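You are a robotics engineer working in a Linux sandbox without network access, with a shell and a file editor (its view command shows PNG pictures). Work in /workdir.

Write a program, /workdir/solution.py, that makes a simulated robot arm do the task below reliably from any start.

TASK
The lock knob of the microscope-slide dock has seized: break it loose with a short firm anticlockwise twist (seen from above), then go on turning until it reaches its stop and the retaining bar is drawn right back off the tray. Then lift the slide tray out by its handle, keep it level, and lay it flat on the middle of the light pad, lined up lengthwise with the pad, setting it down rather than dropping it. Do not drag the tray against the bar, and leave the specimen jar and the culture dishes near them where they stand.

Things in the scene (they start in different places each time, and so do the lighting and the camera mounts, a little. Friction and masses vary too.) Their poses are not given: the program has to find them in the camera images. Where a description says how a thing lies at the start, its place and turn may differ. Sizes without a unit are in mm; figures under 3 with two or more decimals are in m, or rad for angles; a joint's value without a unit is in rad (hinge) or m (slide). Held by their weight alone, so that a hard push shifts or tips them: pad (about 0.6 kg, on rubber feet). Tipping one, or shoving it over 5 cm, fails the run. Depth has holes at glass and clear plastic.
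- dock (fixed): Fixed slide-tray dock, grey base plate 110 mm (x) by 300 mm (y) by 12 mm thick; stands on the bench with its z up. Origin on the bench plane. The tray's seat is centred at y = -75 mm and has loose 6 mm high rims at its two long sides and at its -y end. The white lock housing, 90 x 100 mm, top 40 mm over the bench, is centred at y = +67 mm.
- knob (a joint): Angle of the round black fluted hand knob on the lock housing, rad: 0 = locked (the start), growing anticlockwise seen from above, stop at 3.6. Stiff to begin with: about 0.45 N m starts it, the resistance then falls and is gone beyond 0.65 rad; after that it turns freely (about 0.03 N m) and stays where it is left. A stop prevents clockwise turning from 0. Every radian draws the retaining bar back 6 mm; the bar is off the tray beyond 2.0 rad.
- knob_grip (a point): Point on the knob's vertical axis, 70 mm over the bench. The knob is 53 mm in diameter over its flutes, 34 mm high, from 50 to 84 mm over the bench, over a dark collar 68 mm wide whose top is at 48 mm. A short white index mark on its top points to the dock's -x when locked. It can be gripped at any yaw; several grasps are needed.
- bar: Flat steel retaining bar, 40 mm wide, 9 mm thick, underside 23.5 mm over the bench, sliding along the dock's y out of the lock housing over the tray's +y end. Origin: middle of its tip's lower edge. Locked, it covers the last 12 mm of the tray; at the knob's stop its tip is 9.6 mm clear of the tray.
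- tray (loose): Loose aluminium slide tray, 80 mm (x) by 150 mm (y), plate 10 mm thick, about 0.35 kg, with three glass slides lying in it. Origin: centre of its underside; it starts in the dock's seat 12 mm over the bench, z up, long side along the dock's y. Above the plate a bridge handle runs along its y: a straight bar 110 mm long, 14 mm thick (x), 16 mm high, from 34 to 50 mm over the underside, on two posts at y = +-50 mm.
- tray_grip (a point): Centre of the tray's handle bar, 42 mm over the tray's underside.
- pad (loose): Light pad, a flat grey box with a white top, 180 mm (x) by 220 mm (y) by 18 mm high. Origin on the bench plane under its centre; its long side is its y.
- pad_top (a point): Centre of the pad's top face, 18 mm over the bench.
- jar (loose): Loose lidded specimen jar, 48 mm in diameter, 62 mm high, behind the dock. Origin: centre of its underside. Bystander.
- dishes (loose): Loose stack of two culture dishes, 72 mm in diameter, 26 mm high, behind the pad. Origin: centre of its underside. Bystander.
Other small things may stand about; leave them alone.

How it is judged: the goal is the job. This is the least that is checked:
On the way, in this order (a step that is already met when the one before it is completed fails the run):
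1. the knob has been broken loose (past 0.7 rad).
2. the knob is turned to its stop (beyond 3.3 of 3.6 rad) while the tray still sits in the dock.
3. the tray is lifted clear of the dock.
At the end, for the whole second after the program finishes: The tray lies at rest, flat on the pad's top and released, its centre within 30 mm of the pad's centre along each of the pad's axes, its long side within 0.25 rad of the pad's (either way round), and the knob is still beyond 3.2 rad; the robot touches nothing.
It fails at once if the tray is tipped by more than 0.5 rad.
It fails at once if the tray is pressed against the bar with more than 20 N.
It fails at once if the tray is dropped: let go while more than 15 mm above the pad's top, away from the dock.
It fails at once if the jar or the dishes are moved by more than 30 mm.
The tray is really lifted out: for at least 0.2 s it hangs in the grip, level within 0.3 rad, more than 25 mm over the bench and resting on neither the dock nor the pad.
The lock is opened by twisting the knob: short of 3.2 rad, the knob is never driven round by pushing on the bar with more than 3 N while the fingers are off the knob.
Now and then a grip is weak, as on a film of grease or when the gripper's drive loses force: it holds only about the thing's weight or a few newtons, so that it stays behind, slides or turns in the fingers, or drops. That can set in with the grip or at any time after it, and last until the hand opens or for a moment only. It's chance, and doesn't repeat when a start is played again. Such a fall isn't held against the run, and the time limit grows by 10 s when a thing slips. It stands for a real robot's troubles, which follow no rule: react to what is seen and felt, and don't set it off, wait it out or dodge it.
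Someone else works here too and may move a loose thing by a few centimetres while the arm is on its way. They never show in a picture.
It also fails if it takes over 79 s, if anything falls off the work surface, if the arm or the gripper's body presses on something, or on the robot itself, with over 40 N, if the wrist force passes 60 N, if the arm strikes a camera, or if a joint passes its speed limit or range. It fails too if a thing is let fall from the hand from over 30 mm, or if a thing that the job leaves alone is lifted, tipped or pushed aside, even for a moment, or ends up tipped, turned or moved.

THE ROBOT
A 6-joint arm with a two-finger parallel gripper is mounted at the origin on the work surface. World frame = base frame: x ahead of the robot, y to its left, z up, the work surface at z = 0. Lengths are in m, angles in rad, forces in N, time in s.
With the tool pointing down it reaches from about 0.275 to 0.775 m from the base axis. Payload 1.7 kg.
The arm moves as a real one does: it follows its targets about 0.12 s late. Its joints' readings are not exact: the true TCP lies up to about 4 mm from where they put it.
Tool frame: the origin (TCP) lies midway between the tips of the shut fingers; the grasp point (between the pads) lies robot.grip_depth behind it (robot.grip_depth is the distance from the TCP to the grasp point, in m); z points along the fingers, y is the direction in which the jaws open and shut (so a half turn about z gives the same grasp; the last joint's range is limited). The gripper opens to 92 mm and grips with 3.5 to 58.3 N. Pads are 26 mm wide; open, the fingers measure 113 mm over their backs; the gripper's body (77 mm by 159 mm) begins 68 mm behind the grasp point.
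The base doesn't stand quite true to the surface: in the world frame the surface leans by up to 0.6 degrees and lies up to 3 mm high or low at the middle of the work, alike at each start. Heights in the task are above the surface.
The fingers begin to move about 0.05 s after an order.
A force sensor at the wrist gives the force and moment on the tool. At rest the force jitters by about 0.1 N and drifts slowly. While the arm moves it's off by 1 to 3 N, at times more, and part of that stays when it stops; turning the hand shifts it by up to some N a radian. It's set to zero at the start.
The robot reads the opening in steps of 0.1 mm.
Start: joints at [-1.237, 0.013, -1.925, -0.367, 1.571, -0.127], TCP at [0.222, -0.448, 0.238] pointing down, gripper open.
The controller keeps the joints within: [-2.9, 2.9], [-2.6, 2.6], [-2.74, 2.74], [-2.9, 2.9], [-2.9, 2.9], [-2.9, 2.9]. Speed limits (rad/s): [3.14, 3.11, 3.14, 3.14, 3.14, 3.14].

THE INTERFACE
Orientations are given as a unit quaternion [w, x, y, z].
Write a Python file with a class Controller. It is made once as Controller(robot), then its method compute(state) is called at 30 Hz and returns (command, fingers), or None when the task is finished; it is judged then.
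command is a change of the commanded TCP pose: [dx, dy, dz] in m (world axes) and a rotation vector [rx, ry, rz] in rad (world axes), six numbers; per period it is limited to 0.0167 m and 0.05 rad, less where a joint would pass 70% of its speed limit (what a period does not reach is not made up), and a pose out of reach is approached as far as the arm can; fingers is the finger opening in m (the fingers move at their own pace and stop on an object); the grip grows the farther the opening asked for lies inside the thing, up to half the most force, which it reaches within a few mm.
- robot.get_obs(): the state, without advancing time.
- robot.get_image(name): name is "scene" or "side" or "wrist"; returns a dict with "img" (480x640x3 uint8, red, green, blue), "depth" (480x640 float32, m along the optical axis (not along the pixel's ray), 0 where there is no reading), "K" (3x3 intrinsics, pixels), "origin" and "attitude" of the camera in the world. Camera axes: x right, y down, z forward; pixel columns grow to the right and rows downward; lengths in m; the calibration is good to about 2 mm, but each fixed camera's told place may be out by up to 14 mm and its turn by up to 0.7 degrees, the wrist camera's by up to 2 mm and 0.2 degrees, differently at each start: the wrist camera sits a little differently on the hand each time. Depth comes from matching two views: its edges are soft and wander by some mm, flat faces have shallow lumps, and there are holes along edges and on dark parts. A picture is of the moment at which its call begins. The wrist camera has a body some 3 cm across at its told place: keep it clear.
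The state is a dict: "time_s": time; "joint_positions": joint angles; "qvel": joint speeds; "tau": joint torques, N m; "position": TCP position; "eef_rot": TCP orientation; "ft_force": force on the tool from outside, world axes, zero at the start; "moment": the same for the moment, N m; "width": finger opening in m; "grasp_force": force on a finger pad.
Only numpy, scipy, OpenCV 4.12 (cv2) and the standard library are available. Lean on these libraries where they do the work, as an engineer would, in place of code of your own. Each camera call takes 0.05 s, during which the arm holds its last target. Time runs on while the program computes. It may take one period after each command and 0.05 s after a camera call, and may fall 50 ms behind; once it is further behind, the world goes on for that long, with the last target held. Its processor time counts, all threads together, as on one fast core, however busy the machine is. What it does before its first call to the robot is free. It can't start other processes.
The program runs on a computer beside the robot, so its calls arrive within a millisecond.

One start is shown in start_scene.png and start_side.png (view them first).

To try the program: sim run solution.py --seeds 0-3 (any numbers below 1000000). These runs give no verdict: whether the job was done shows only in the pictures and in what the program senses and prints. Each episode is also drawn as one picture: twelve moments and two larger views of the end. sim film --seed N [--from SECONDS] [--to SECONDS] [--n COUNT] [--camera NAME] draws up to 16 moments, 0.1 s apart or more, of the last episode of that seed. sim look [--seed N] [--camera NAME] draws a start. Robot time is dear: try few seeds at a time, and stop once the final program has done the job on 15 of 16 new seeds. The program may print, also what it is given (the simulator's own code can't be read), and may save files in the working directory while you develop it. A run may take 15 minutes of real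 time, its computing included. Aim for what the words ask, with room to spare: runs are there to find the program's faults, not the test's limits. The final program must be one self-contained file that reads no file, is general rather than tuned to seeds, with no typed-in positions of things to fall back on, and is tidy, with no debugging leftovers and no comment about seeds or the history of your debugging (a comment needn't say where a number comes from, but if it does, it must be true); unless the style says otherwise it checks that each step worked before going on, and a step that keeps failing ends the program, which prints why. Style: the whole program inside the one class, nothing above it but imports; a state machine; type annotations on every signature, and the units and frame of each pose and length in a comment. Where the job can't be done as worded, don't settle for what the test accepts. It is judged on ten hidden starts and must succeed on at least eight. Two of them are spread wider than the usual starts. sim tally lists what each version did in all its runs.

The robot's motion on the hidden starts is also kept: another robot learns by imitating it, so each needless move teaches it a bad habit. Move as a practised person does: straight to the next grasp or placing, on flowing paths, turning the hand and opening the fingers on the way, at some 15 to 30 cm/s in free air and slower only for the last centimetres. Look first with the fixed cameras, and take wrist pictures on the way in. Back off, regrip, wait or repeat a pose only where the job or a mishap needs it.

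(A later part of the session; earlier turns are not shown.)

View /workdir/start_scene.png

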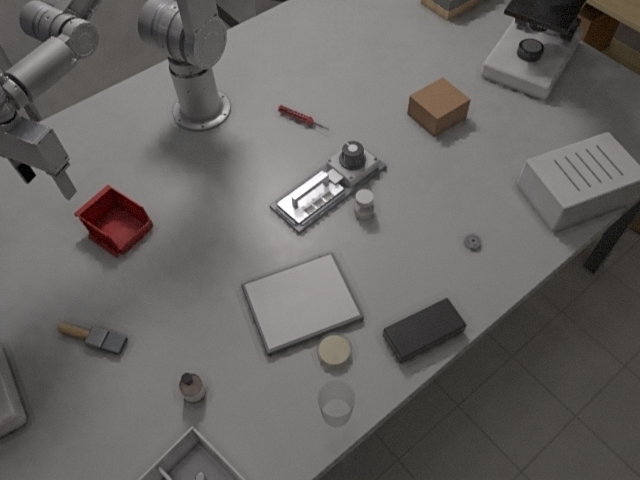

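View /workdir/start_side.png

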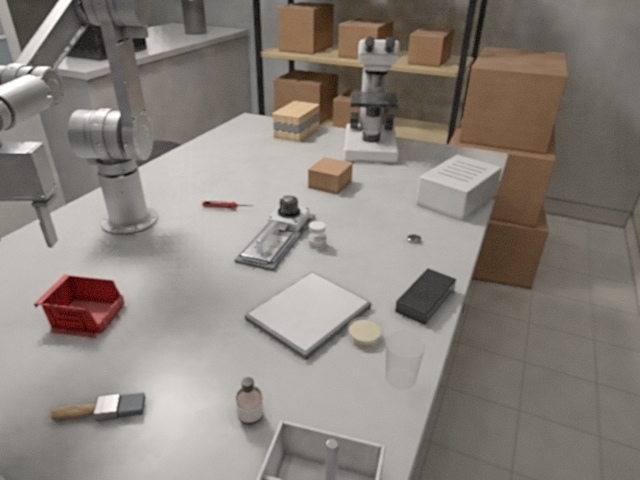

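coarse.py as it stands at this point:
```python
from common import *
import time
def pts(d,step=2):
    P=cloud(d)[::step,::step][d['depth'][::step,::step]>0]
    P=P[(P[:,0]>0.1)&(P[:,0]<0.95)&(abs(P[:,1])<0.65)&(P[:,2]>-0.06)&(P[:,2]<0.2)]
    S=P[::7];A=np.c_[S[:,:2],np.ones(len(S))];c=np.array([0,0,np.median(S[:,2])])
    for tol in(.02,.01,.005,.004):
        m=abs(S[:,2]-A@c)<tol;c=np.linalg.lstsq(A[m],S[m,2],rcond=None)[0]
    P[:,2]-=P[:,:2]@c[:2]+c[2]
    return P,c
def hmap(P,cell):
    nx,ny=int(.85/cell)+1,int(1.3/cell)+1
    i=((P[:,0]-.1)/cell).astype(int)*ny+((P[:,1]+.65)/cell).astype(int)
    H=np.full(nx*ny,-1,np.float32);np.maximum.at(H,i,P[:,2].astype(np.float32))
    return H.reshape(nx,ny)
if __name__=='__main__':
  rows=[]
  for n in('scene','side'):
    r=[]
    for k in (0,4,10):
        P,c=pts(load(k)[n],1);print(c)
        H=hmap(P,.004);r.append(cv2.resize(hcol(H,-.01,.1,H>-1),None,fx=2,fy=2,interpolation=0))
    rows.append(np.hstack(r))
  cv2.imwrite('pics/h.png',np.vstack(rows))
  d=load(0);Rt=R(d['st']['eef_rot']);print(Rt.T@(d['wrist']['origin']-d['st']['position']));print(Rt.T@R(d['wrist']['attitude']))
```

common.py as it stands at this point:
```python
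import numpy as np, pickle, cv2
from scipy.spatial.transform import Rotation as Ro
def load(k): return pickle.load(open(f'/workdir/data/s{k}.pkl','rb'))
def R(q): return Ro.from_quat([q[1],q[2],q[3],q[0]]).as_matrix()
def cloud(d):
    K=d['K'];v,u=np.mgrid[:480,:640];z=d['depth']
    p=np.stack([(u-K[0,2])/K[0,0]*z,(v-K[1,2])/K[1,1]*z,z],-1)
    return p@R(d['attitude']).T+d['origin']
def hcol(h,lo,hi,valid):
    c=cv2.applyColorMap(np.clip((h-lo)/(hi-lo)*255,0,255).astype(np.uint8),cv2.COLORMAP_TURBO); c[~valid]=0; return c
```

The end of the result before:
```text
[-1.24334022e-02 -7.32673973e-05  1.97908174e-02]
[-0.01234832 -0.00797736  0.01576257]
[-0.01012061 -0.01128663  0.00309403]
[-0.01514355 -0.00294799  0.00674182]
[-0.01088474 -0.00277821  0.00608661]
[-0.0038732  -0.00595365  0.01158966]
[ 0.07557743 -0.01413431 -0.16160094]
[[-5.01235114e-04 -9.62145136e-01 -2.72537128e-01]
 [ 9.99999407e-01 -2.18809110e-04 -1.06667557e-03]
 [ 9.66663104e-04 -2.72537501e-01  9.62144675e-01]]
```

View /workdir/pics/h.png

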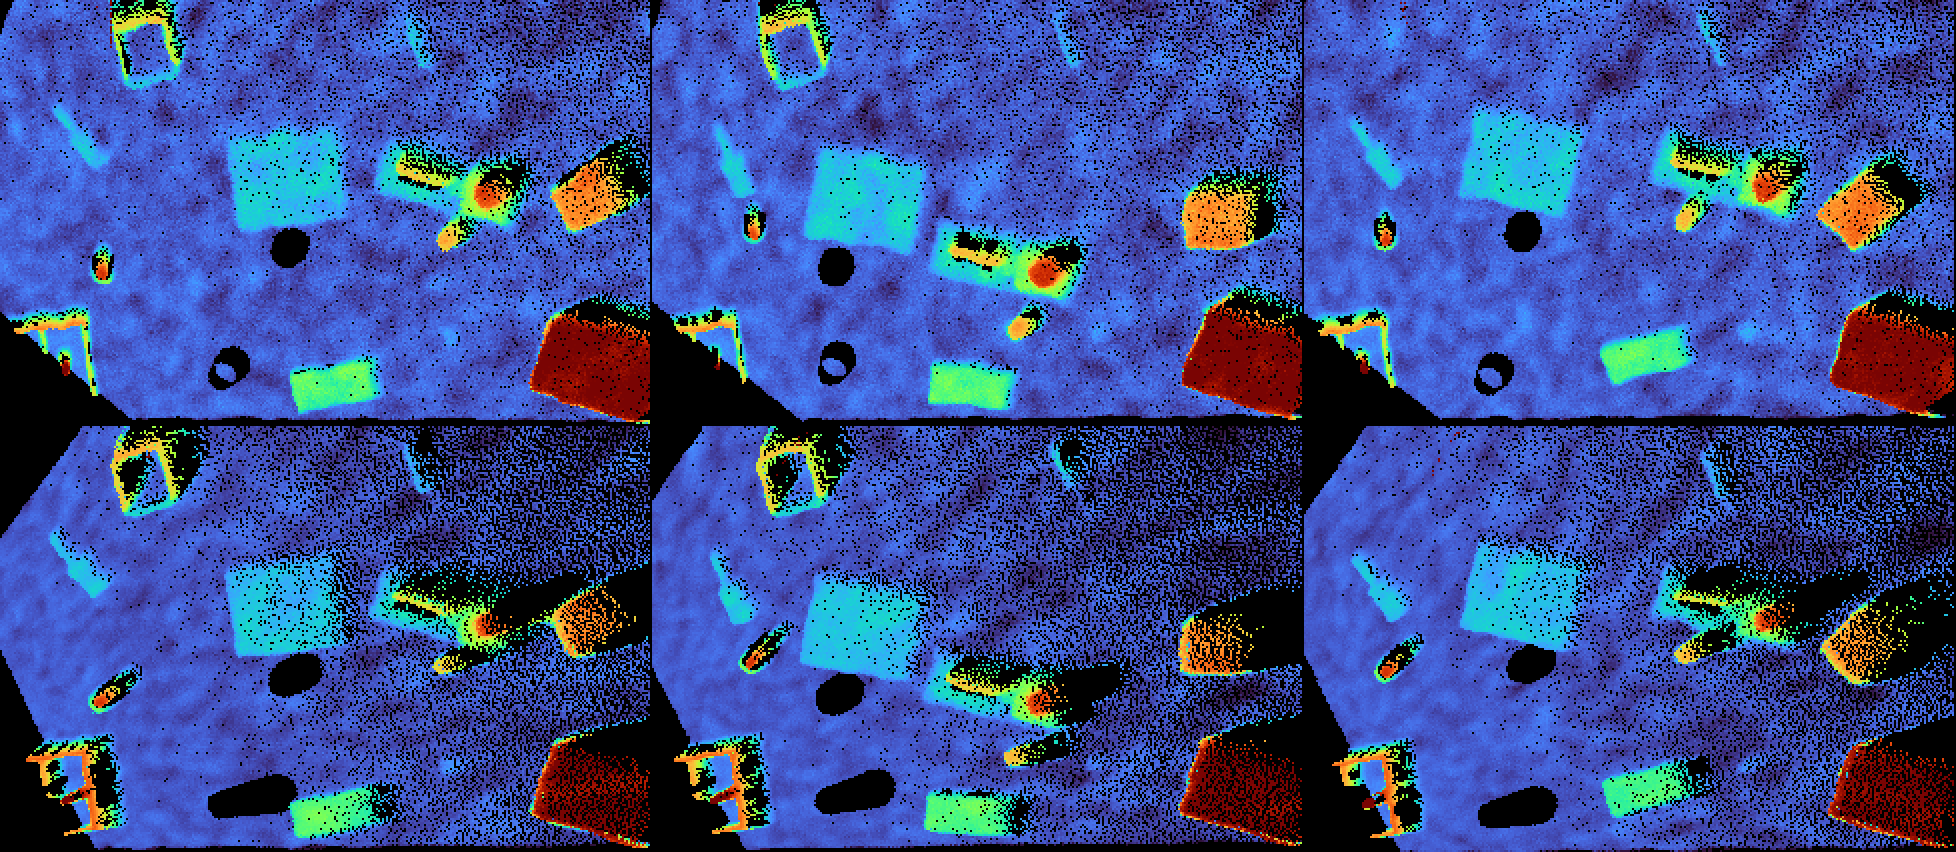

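```bash
cd /workdir; cat > m.py <<'E'
from coarse import *
def template(parts,size,centre,step):
    x,y=np.meshgrid(np.arange(-size[0]/2+step/2,size[0]/2,step)+centre[0],np.arange(-size[1]/2+step/2,size[1]/2,step)+centre[1]);x=x.ravel();y=y.ravel();h=np.zeros_like(x)
    for cy,sx,sy,top in parts:
        m=np.hypot(x,y-cy)<sx/2 if sy==0 else (abs(x)<sx/2)&(abs(y-cy)<sy/2)
        h[m]=top
    return np.c_[x,y,h].astype(np.float32)
DOCK=[(-.067,.11,.3,.012),(-.142,.08,.15,.022),(-.07,.04,.04,.0325),(0,.09,.1,.04),(0,.068,0,.048),(0,.053,0,.084),(-.142,.014,.11,.062)]
PAD=[(0,.18,.22,.018)]
def cost(H,cell,T,C,cap):
    c,s=np.cos(C[:,2:]).astype('f'),np.sin(C[:,2:]).astype('f');C=C.astype('f')
    X=(C[:,:1]+c*T[:,0]-s*T[:,1]-.1)/cell-.5;Y=(C[:,1:2]+s*T[:,0]+c*T[:,1]+.65)/cell-.5
    h=cv2.remap(H,Y,X,cv2.INTER_NEAREST,borderValue=-1)
    e=np.where(h>-.5,np.minimum(abs(h-T[:,2]),cap),cap*.4)
    return e.mean(1)/cap
def match(H,cell,parts,size,centre,xy,yaws,cap):
    T=template(parts,size,centre,.012)
    C=np.c_[np.repeat(xy,len(yaws),0),np.tile(yaws,len(xy))]
    e=cost(H,cell,T,C,cap);b=C[e.argmin()]
    far=np.hypot(*(C[:,:2]-b[:2]).T)>.1
    sec=e[far].min() if far.any() else 1;e0=e.min()
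    T=template(parts,size,centre,.005)
    G=np.stack(np.meshgrid(*[np.arange(-2,3)]*3),-1).reshape(-1,3)
    for st in (1,.4):
        C=b+G*st*np.array([.005,.005,.045]);e=cost(H,cell,T,C,cap);b=C[e.argmin()]
    return b,e.min(),e0,sec,len(xy)
def find(d):
    P,c=pts(d,1);cell=.005;H=hmap(P,cell)
    g=lambda m:(np.argwhere(m[::2,::2])*2+.5)*cell+[.1,-.65]
    a=match(H,cell,DOCK,(.14,.33),(0,-.067),g((H>.07)&(H<.1)),np.arange(-np.pi,np.pi,np.pi/16),.025)
    f=cv2.blur(((H>.009)&(H<.028)).astype('f'),(25,25))
    b=match(H,cell,PAD,(.23,.27),(0,0),g(f>.85*f.max()),np.arange(-np.pi/2,np.pi/2,np.pi/16),.018)
    return a,b
if __name__=='__main__':
  np.set_printoptions(precision=3,suppress=True)
  for k in range(12):
    for n in('scene','side'):
        t=time.time();a,b=find(load(k)[n]);print(k,n,a[0],np.array(a[1:]),b[0],np.array(b[1:]),round(time.time()-t,3))
E
python3 m.py
```

```text
0 scene [ 0.495  0.328 -0.286] [  0.336   0.364   0.414 284.   ] [ 0.46  -0.075  0.142] [  0.221   0.238   1.    143.   ] 0.251
0 side [ 0.5    0.318 -0.322] [  0.346   0.359   0.41  256.   ] [ 0.463 -0.08   0.151] [  0.182   0.187   1.    119.   ] 0.185
1 scene [ 0.546 -0.2    0.285] [  0.312   0.329   0.442 226.   ] [ 0.573  0.272 -0.088] [  0.216   0.229   1.    131.   ] 0.205
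1 side [ 0.547 -0.208  0.259] [  0.268   0.303   0.397 215.   ] [0.578 0.267 0.   ] [  0.232   0.244   1.    102.   ] 0.205
2 scene [ 0.605  0.326 -0.241] [  0.324   0.331   0.439 256.   ] [ 0.54  -0.223 -0.259] [  0.244   0.252   1.    144.   ] 0.196
2 side [ 0.617  0.318 -0.259] [  0.323   0.328   0.408 210.   ] [ 0.555 -0.23  -0.286] [  0.186   0.2     1.    134.   ] 0.183
3 scene [ 0.473 -0.205  0.   ] [  0.302   0.313   0.426 275.   ] [ 0.427  0.247 -0.178] [  0.252   0.255   1.    121.   ] 0.167
3 side [ 0.475 -0.2    0.027] [  0.308   0.324   0.386 271.   ] [ 0.434  0.26  -0.223] [  0.244   0.244   1.    102.   ] 0.173
4 scene [ 0.647  0.132 -0.241] [  0.319   0.332   0.427 218.   ] [ 0.498 -0.223 -0.16 ] [  0.214   0.216   1.    129.   ] 0.166
4 side [ 0.652  0.124 -0.223] [  0.315   0.324   0.408 206.   ] [ 0.505 -0.232 -0.16 ] [  0.177   0.184   1.    131.   ] 0.178
5 scene [ 0.577 -0.226 -0.108] [  0.316   0.328   0.423 187.   ] [ 0.56   0.125 -0.277] [  0.252   0.267   1.    139.   ] 0.15
5 side [ 0.58  -0.225 -0.126] [  0.299   0.331   0.398 205.   ] [ 0.565  0.126 -0.241] [  0.193   0.191   1.    103.   ] 0.163
6 scene [ 0.405 -0.078 -0.16 ] [  0.303   0.324   0.417 263.   ] [0.625 0.174 0.196] [  0.208   0.211   1.    137.   ] 0.173
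6 side [ 0.409 -0.088 -0.169] [  0.321   0.34    0.411 187.   ] [0.622 0.164 0.196] [  0.201   0.204   1.    107.   ] 0.147
7 scene [ 0.473  0.305 -0.063] [  0.321   0.336   0.413 241.   ] [ 0.478 -0.128 -0.088] [  0.205   0.225   1.    120.   ] 0.194
7 side [ 0.485  0.309 -0.09 ] [  0.326   0.341   0.398 255.   ] [ 0.48  -0.12  -0.088] [  0.168   0.183   1.    123.   ] 0.19
8 scene [0.514 0.276 0.187] [  0.316   0.293   0.411 223.   ] [ 0.58  -0.247 -0.07 ] [  0.211   0.23    1.    129.   ] 0.161
8 side [0.495 0.262 0.178] [  0.311   0.307   0.406 238.   ] [ 0.56  -0.253 -0.072] [  0.166   0.19    1.    127.   ] 0.208
9 scene [ 0.562 -0.142  0.151] [  0.293   0.302   0.438 254.   ] [0.524 0.108 0.241] [  0.221   0.232   1.    136.   ] 0.186
9 side [ 0.557 -0.147  0.178] [  0.278   0.279   0.4   216.   ] [0.519 0.098 0.286] [  0.216   0.223   1.    109.   ] 0.161
10 scene [ 0.475  0.276 -0.286] [  0.353   0.379   0.439 288.   ] [ 0.424 -0.216 -0.232] [  0.204   0.217   1.    129.   ] 0.244
10 side [ 0.485  0.272 -0.259] [  0.34    0.35    0.411 237.   ] [ 0.44  -0.213 -0.232] [  0.173   0.179   1.    127.   ] 0.225
11 scene [ 0.518  0.182 -0.223] [  0.308   0.32    0.423 239.   ] [ 0.552 -0.215  0.196] [  0.215   0.222   1.    135.   ] 0.202
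11 side [ 0.506  0.175 -0.205] [  0.334   0.337   0.398 301.   ] [ 0.542 -0.216  0.241] [  0.146   0.146   1.    126.   ] 0.22
```

```bash
cd /workdir; mkdir -p log; cat > ex.py <<'E'
import sys; sys.path.insert(0,'/workdir')
from m import *
import os
class Controller:
    def __init__(s, robot):
        s.r=robot; s.g=s.run(); s.strokes=[]; s.f=.092; s.log=[]; s.pics=[]; s.tag=''; s.extra=np.zeros(4)
    def stroke(s,d,T,delay=0):
        s.strokes.append([np.array(d,float),T,-delay]); s.goal=s.goal+d
    def pic(s,n='wrist'):
        d=s.r.get_image(n); d['st']=s.st; d['tag']=s.tag; s.pics.append(d); return d
    def wait(s,every=0):
        i=0
        while s.strokes:
            i+=1
            if every and i%every==0: s.pic()
            yield
    def sleep(s,t):
        for _ in range(int(t*30)): yield
    def compute(s, st):
        s.st=st
        try: next(s.g)
        except StopIteration:
            pickle.dump((s.log,s.pics),open(f'/workdir/log/e{len(os.listdir("/workdir/log"))}.pkl','wb')); return None
        d=s.extra.copy(); s.goal=s.goal+s.extra; s.extra[:]=0
        S=lambda u:(lambda u:u*u*(3-2*u))(np.clip(u,0,1))
        for k in s.strokes:
            d+=k[0]*(S((k[2]+1/30)/k[1])-S(k[2]/k[1])); k[2]+=1/30
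        s.strokes=[k for k in s.strokes if k[2]<k[1]]
        s.cmd=s.cmd+d
        s.log.append(dict(st,cmd=s.cmd.copy(),f=s.f,tag=s.tag))
        return [d[0],d[1],d[2],0,0,d[3]],s.f
    def run(s):
        Rt=R(s.st['eef_rot']); s.cmd=np.r_[s.st['position'],np.arctan2(Rt[1,0],Rt[0,0])]; s.goal=s.cmd.copy()
        a,b=find(s.pic('scene')); k=a[0]; pad=b[0]
        yaw=k[2]+np.pi/2-3.6; yaw=max(yaw,np.arctan2(k[1],k[0])-2.7)
        s.tag='app'; s.f=.074
        s.stroke(np.r_[k[:2],.125,yaw]-s.goal,4)
        yield from s.wait(12); yield from s.sleep(.4)
        d=s.pic(); P=cloud(d)[d['depth']>0]; r=np.hypot(*(P[:,:2]-k[:2]).T)
        zb=np.median(P[(r<.15)&(abs(P[:,2])<.008),2])
        Q=P[(r<.055)&(abs(P[:,2]-zb-.084)<.005)]
        c,rad=cv2.minEnclosingCircle(Q[:,:2].astype('f')); print('zb',zb,'knob',c,rad,Q.mean(0),k)
        c=Q.mean(0)[:2]
        s.tag='down'; s.stroke(np.r_[c,zb+.0585,yaw]-s.goal,1); yield from s.wait(15); yield from s.sleep(.3)
        s.pic(); s.tag='grip'; s.f=.03; f0=s.st['ft_force'].copy(); m0=s.st['moment'][2]
        def adm():
            F=(s.st['ft_force']-f0)[:2]; n=np.linalg.norm(F)
            if n>3: s.extra[:2]=F/n*min((n-3)*.00002,.0004)
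        for i in range(24): adm(); yield
        s.pic(); s.tag='turn'; w=0; tot=0; i=0
        while tot<3.9:
            w=min(w+.003,.035 if tot<3.3 else .012); s.extra[3]=w; tot+=w; adm(); i+=1
            if i%20==0: s.pic()
            if tot>3 and s.st['moment'][2]-m0<-.3: break
            if np.linalg.norm(s.st['ft_force'])>40: print('force'); return
            yield
        print('tot',tot); s.tag='stop'; yield from s.sleep(.3); s.pic()
        s.f=.074; s.tag='rel'; yield from s.sleep(.5); s.pic()
        t=c+.142*np.array([np.sin(k[2]),-np.cos(k[2])]); s.tag='totray'
        s.stroke([0,0,.055,0],.6); s.stroke(np.r_[t-s.goal[:2],0,k[2]+np.pi/2-s.goal[3]],1.2,.45)
        yield from s.wait(10); yield from s.sleep(.3)
        d=s.pic(); P=cloud(d)[d['depth']>0]; r=np.hypot(*(P[:,:2]-t).T)
        Q=P[(r<.07)&(abs(P[:,2]-zb-.062)<.005)]; (cx,cy),(w_,h_),an=cv2.minAreaRect(Q[:,:2].astype('f'));print(cx,cy,w_,h_,an,t)
        v=np.linalg.eigh(np.cov(Q[:,:2].T))[1][:,1]; ya=np.arctan2(v[1],v[0])%np.pi
        s.f=.04; s.tag='down2'; s.stroke(np.r_[cx,cy,zb+.041,ya]-s.goal,1); yield from s.wait(15); yield from s.sleep(.3)
        s.f=0; s.tag='grip2'; yield from s.sleep(.8); s.pic()
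        s.tag='lift'; s.stroke([0,0,.1,0],1.2); yield from s.wait(15); yield from s.sleep(.2)
        s.tag='carry'; s.stroke(np.r_[pad[:2]-s.goal[:2],0,pad[2]+np.pi/2-s.goal[3]],2.5); yield from s.wait(12); yield from s.sleep(.3); s.pic()
        s.tag='lower'; s.stroke([0,0,-.08,0],1); yield from s.wait(15); yield from s.sleep(.3); f0=s.st['ft_force'][2]
        s.tag='touch'
        for i in range(50):
            s.extra[2]=-.0006
            if s.st['ft_force'][2]-f0>4: s.extra[2]=0; break
            yield
        yield from s.sleep(.3); s.f=.05; s.tag='rel2'; yield from s.sleep(.5); s.stroke([0,0,.08,0],.8); yield from s.wait(); s.pic(); s.pic('scene')
E
sim run ex.py --seeds 1; ls pics
```

```text
seed 1: stopped at 6.79 s: the force at the wrist passed 60 N (6.79 s, 0.07 s of it while the program computed)
  peaks (forces smoothed over 0.04 s; joint_speed as a share of its limit): {'wrist_N': 62.77, 'joint_speed': 0.17}
  printed:
    zb 0.004841791469428064 knob (0.5500646829605103, -0.18654480576515198) 0.05074181780219078 [ 0.54818501 -0.20563812  0.08844812] [ 0.5465     -0.1995      0.28469908]
seed 1 drawn, picture: /workdir/pics/film_13_1.png
1 run
all_scene.png
all_side.png
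d0.png
film_13_1.png
h.png
```

View /workdir/pics/film_13_1.png

```bash
cd /workdir; sim film --seed 1 --from 3 --to 6.8 --n 12 --camera wrist
```

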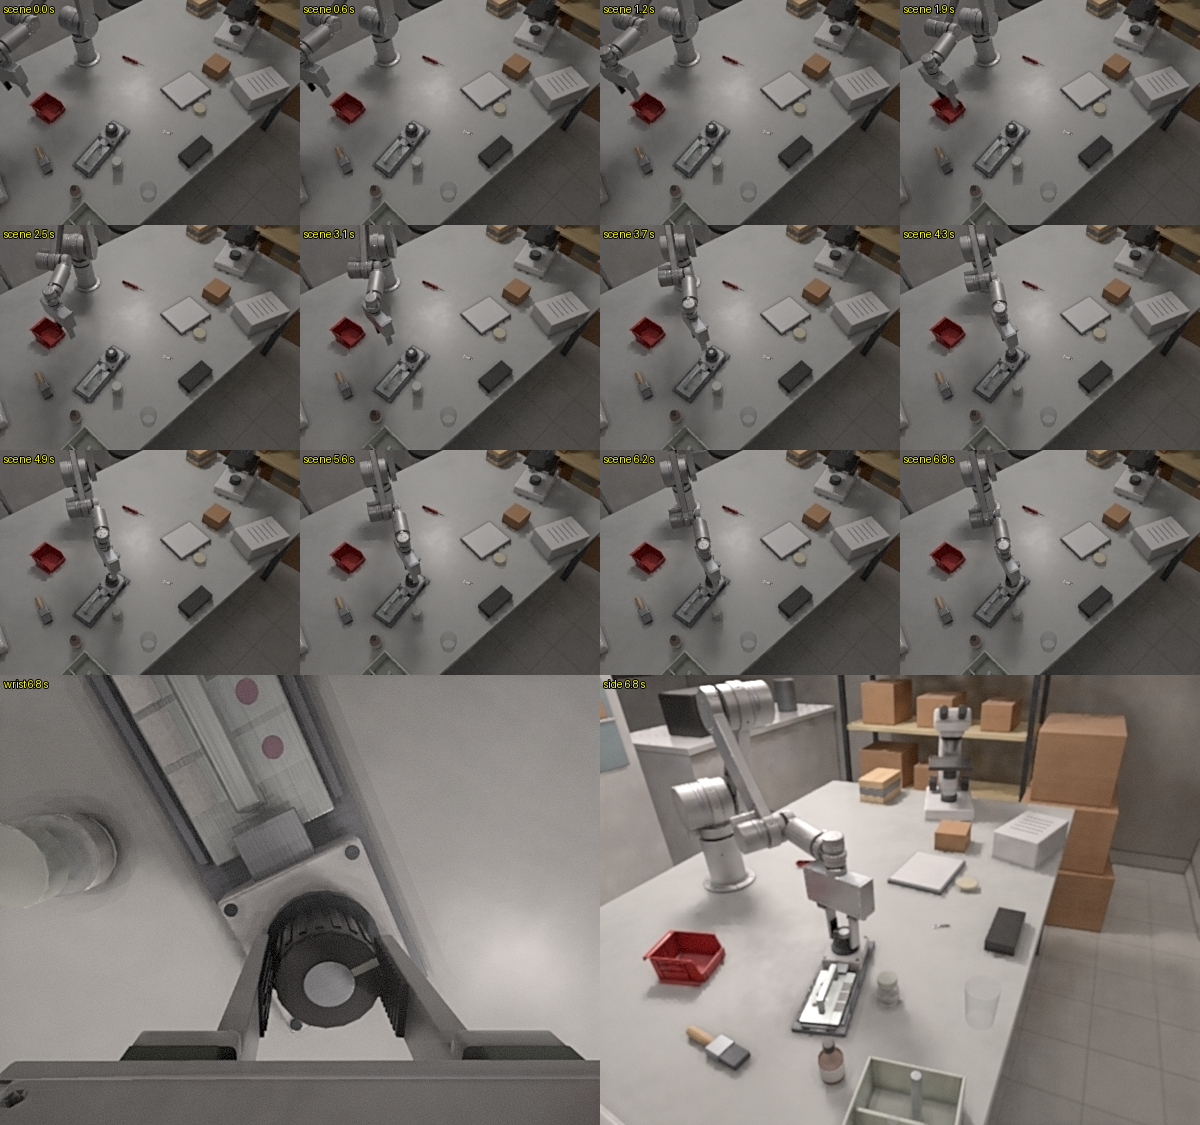

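```text
picture: /workdir/pics/part_0_1.png
```

```bash
cd /workdir; sed -e "s/^        d=s.pic(); P=cloud(d)\[d\['depth'\]>0\]; r=np.hypot(\*(P\[:,:2\]-k\[:2\]).T)/        s.pic(); s.stroke([0,0,-.025,0],.5); yield from s.wait(); yield from s.sleep(.3); s.pic(); return/" ex.py > ex0.py; sim run ex0.py --seeds 0-1; cat > show.py <<'E'
from common import *
import sys
log,pics=pickle.load(open(sys.argv[1],'rb'))
idx=[int(a) for a in sys.argv[2:]]
print([(i,p['tag']) for i,p in enumerate(pics)])
cv2.imwrite('pics/v.png',np.vstack([np.hstack([pics[i]['img'][...,::-1] for i in idx]),np.hstack([hcol(cloud(pics[i])[...,2],-.01,.12,pics[i]['depth']>0) for i in idx])]))
E
python3 show.py log/e1.pkl 6 8 11
```

View /workdir/pics/v.png

```text
seed 0: ran (7.29 s, 0.07 s of it while the program computed)
  peaks (forces smoothed over 0.04 s; joint_speed as a share of its limit): {'wrist_N': 1.23, 'joint_speed': 0.39}
seed 1: ran (7.27 s, 0.06 s of it while the program computed)
  peaks (forces smoothed over 0.04 s; joint_speed as a share of its limit): {'wrist_N': 0.62, 'joint_speed': 0.17}
seed 0 drawn, picture: /workdir/pics/film_15_0.png
seed 1 drawn, picture: /workdir/pics/film_15_1.png
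2 run
[(0, ''), (1, 'app'), (2, 'app'), (3, 'app'), (4, 'app'), (5, 'app'), (6, 'app'), (7, 'app'), (8, 'app'), (9, 'app'), (10, 'app'), (11, 'app'), (12, 'app')]
```

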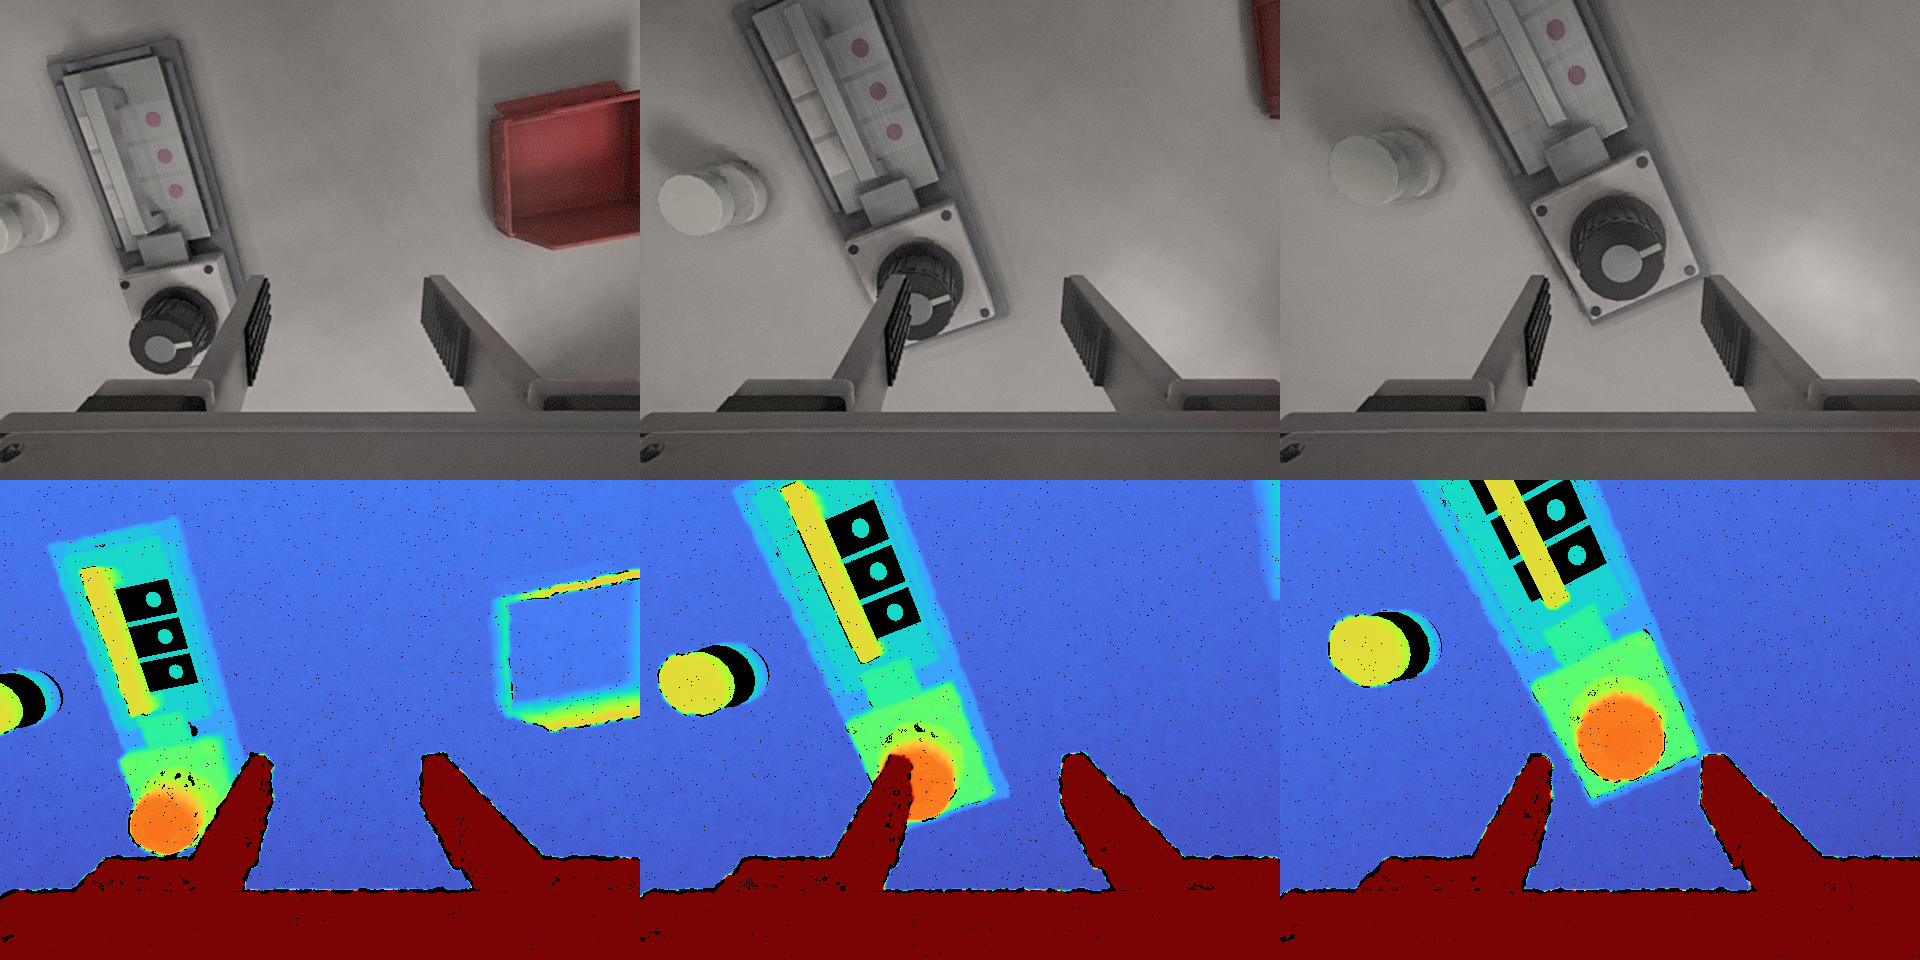

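```bash
cd /workdir; cat > k.py <<'E'
from m import *
np.set_printoptions(precision=4,suppress=True,linewidth=200)
for f in (0,1):
  log,pics=pickle.load(open(f'log/e{f}.pkl','rb'))
  k=find(pics[0])[0][0]
  for i,d in enumerate(pics[1:],1):
    P=cloud(d);v=d['depth']>0
    r=np.hypot(P[...,0]-k[0],P[...,1]-k[1])
    b=v&(abs(P[...,2])<.01)
    S=P[b][::20];A=np.c_[S[:,:2]-k[:2],np.ones(len(S))];c=np.linalg.lstsq(A,S[:,2],rcond=None)[0]
    for t in(.004,.002): m=abs(S[:,2]-A@c)<t;c=np.linalg.lstsq(A[m],S[m,2],rcond=None)[0]
    m=(v&(r<.06)&(abs(P[...,2]-c[2]-.084)<.004)).astype(np.uint8)
    m=cv2.morphologyEx(cv2.morphologyEx(m,cv2.MORPH_CLOSE,np.ones((3,3))),cv2.MORPH_OPEN,np.ones((5,5)))>0
    if m.sum()<200: continue
    Q=P[m&v];zt=np.median(Q[:,2])
    (x,y),rad=cv2.minEnclosingCircle(Q[:,:2].astype('f'))
    # ortho
    g=np.arange(-80,81)*.0005;X,Y=np.meshgrid(g+x,g+y,indexing='ij');W=(np.stack([X,Y,0*X+zt],-1)-d['origin'])@R(d['attitude'])@d['K'].T
    O=cv2.remap(cv2.cvtColor(d['img'],cv2.COLOR_RGB2GRAY),(W[...,0]/W[...,2]).astype('f'),(W[...,1]/W[...,2]).astype('f'),cv2.INTER_LINEAR)
    cv2.imwrite(f'pics/o{f}_{i}.png',O)
    rr=np.hypot(*np.mgrid[-40:41,-40:41])*.0005
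    T=np.clip((.012-rr)/.001+.5,0,1).astype('f')
    M=cv2.matchTemplate(O.astype('f'),T,cv2.TM_CCOEFF_NORMED);j=np.array(np.unravel_index(M.argmax(),M.shape))
    print(f,i,'plane',c,'top',round(zt-c[2],4),'circ',np.array([x,y,rad]),'mean',Q.mean(0)[:2],'cap',np.array([x,y])+(j-40)*.0005,round(M.max(),2),'tcp',d['st']['position'])
  print('lag',[ (l['cmd'][:3]-l['position']).round(4) for l in log[-1:]],log[-1]['joint_positions'],log[-1]['ft_force'],log[-1]['moment'])
import glob
O=[cv2.resize(cv2.imread(f),None,fx=1.5,fy=1.5) for f in sorted(glob.glob('pics/o?_*.png'))]
O=O[:12];top=np.vstack([np.hstack(O[:6]),np.hstack(O[6:12])])
F=[cv2.resize(load(k)['wrist']['img'][260:420,200:520,::-1],(top.shape[1]//3,240)) for k in range(6)]
cv2.imwrite('pics/v.png',np.vstack([top,np.hstack(F[:3]),np.hstack(F[3:])]))
for k in range(12):
  d=load(k);w=d['wrist'];P=(cloud(w)-d['st']['position'])@R(d['st']['eef_rot']);v=w['depth']>0
  o=[]
  for sg in(-1,1):
    m=v&(P[...,2]>-.05)&(P[...,2]<-.005)&(P[...,1]*sg>.03)&(abs(P[...,1])<.07)&(abs(P[...,0])<.03)
    Q=P[m];o+=[np.percentile(Q[:,0],90),np.percentile(Q[:,1]*sg,20),np.percentile(Q[:,1]*sg,90)]
  m=v&(abs(P[...,1])<.02)&(P[...,2]<-.06);Q=P[m]
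  print(k,np.array(o),np.percentile(Q[:,0],80),np.percentile(Q[:,2],90))
E
python3 k.py
```

View /workdir/pics/v.png

```text
0 8 plane [ 0.0078 -0.0103 -0.0005] top 0.0843 circ [0.5018 0.324  0.0249] mean [0.498  0.3161] cap [0.5023 0.327 ] 0.6 tcp [0.4545 0.2163 0.1433]
0 9 plane [ 0.0079 -0.0097 -0.0006] top 0.0842 circ [0.5029 0.3259 0.0263] mean [0.5017 0.3237] cap [0.5029 0.3269] 0.8 tcp [0.4801 0.2871 0.1341]
0 10 plane [ 0.0078 -0.0094 -0.0007] top 0.0843 circ [0.5028 0.3264 0.0268] mean [0.5022 0.3247] cap [0.5033 0.3269] 0.82 tcp [0.4934 0.3238 0.1264]
0 11 plane [ 0.0076 -0.0096 -0.0007] top 0.0842 circ [0.5033 0.3267 0.0268] mean [0.5024 0.3249] cap [0.5033 0.3272] 0.81 tcp [0.4946 0.3271 0.1258]
0 12 plane [ 0.0078 -0.0094 -0.0008] top 0.0842 circ [0.5027 0.3264 0.0267] mean [0.502  0.3251] cap [0.5032 0.3274] 0.81 tcp [0.4944 0.3273 0.1   ]
lag [array([0.0001, 0.0002, 0.0001])] [ 0.478   0.5205 -1.781  -0.7297  1.5708  2.5928] [ 2.4285 -1.8487 -0.1245] [-0.0568 -0.0813  0.0028]
1 3 plane [-0.0025 -0.0145  0.0045] top 0.0833 circ [ 0.5356 -0.2053  0.0244] mean [ 0.5279 -0.2085] cap [ 0.5306 -0.2133] 0.33 tcp [ 0.278  -0.4055  0.221 ]
1 4 plane [-0.0017 -0.0144  0.0048] top 0.0836 circ [ 0.5445 -0.2049  0.0272] mean [ 0.5418 -0.2077] cap [ 0.544  -0.2034] 0.57 tcp [ 0.3197 -0.3738  0.2073]
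1 5 plane [-0.0007 -0.0148  0.0049] top 0.0836 circ [ 0.5446 -0.2041  0.0265] mean [ 0.5433 -0.2069] cap [ 0.5451 -0.2031] 0.62 tcp [ 0.3666 -0.3378  0.1908]
1 6 plane [ 0.     -0.0154  0.005 ] top 0.0839 circ [ 0.5458 -0.2034  0.027 ] mean [ 0.5441 -0.2067] cap [ 0.5458 -0.2034] 0.67 tcp [ 0.4139 -0.2997  0.1723]
1 7 plane [ 0.0011 -0.0155  0.0049] top 0.0838 circ [ 0.553  -0.2084  0.025 ] mean [ 0.5562 -0.213 ] cap [ 0.546  -0.2034] 0.49 tcp [ 0.4598 -0.2646  0.1563]
1 8 plane [ 0.0021 -0.015   0.0049] top 0.0837 circ [ 0.5456 -0.2031  0.0264] mean [ 0.5374 -0.205 ] cap [ 0.5451 -0.2026] 0.4 tcp [ 0.4995 -0.2345  0.1425]
1 9 plane [ 0.0025 -0.0149  0.0048] top 0.0838 circ [ 0.548  -0.2036  0.0258] mean [ 0.5477 -0.2056] cap [ 0.548  -0.2031] 0.78 tcp [ 0.5298 -0.2124  0.1313]
1 10 plane [ 0.0029 -0.0148  0.0047] top 0.0838 circ [ 0.5486 -0.2039  0.0264] mean [ 0.5479 -0.2057] cap [ 0.5481 -0.2029] 0.8 tcp [ 0.5451 -0.2009  0.126 ]
1 11 plane [ 0.0029 -0.0146  0.0047] top 0.0838 circ [ 0.5485 -0.2039  0.0262] mean [ 0.5479 -0.2056] cap [ 0.548  -0.2029] 0.8 tcp [ 0.5465 -0.1998  0.1256]
1 12 plane [ 0.0029 -0.0147  0.0045] top 0.0838 circ [ 0.5481 -0.2035  0.0263] mean [ 0.5477 -0.2055] cap [ 0.5481 -0.2025] 0.83 tcp [ 0.5466 -0.1996  0.1   ]
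lag [array([-0.0001,  0.0001, -0.    ])] [-0.459   0.4936 -1.8256 -0.7475  1.5708  1.2853] [-1.3554 -0.3757  0.0432] [-0.0081  0.0087 -0.0136]
0 [0.0111 0.0456 0.053  0.0107 0.0461 0.0532] 0.020317598737635497 -0.1022843413959019
1 [0.0117 0.0477 0.0546 0.0114 0.0439 0.0506] 0.020895428404246436 -0.10245213984147879
2 [0.0105 0.0461 0.0536 0.0103 0.0457 0.0523] 0.019896287137077893 -0.10163880183653184
3 [0.012  0.0462 0.0539 0.0117 0.0457 0.0523] 0.02135299544594238 -0.10249064746413998
4 [0.0125 0.0463 0.0535 0.0125 0.0454 0.052 ] 0.02189595068468764 -0.10095809409870894
5 [0.0133 0.0459 0.0533 0.0131 0.0461 0.0525] 0.022576576977951183 -0.10145226869161883
6 [0.0117 0.0468 0.0546 0.0117 0.0451 0.0523] 0.021317459437594173 -0.10223312615097838
7 [0.0119 0.0458 0.0534 0.0118 0.0462 0.0534] 0.021353464764302686 -0.10317654693288789
8 [0.0114 0.0472 0.0545 0.0109 0.045  0.052 ] 0.020714135607578725 -0.10200085780841847
9 [0.012  0.0456 0.053  0.0118 0.0463 0.053 ] 0.021181602186713885 -0.10231484514396334
10 [0.0104 0.0458 0.053  0.0101 0.0463 0.0528] 0.019664466538399997 -0.10123844423587577
11 [0.0109 0.0479 0.055  0.0105 0.0445 0.0511] 0.02005934795170922 -0.10091860290213854
```

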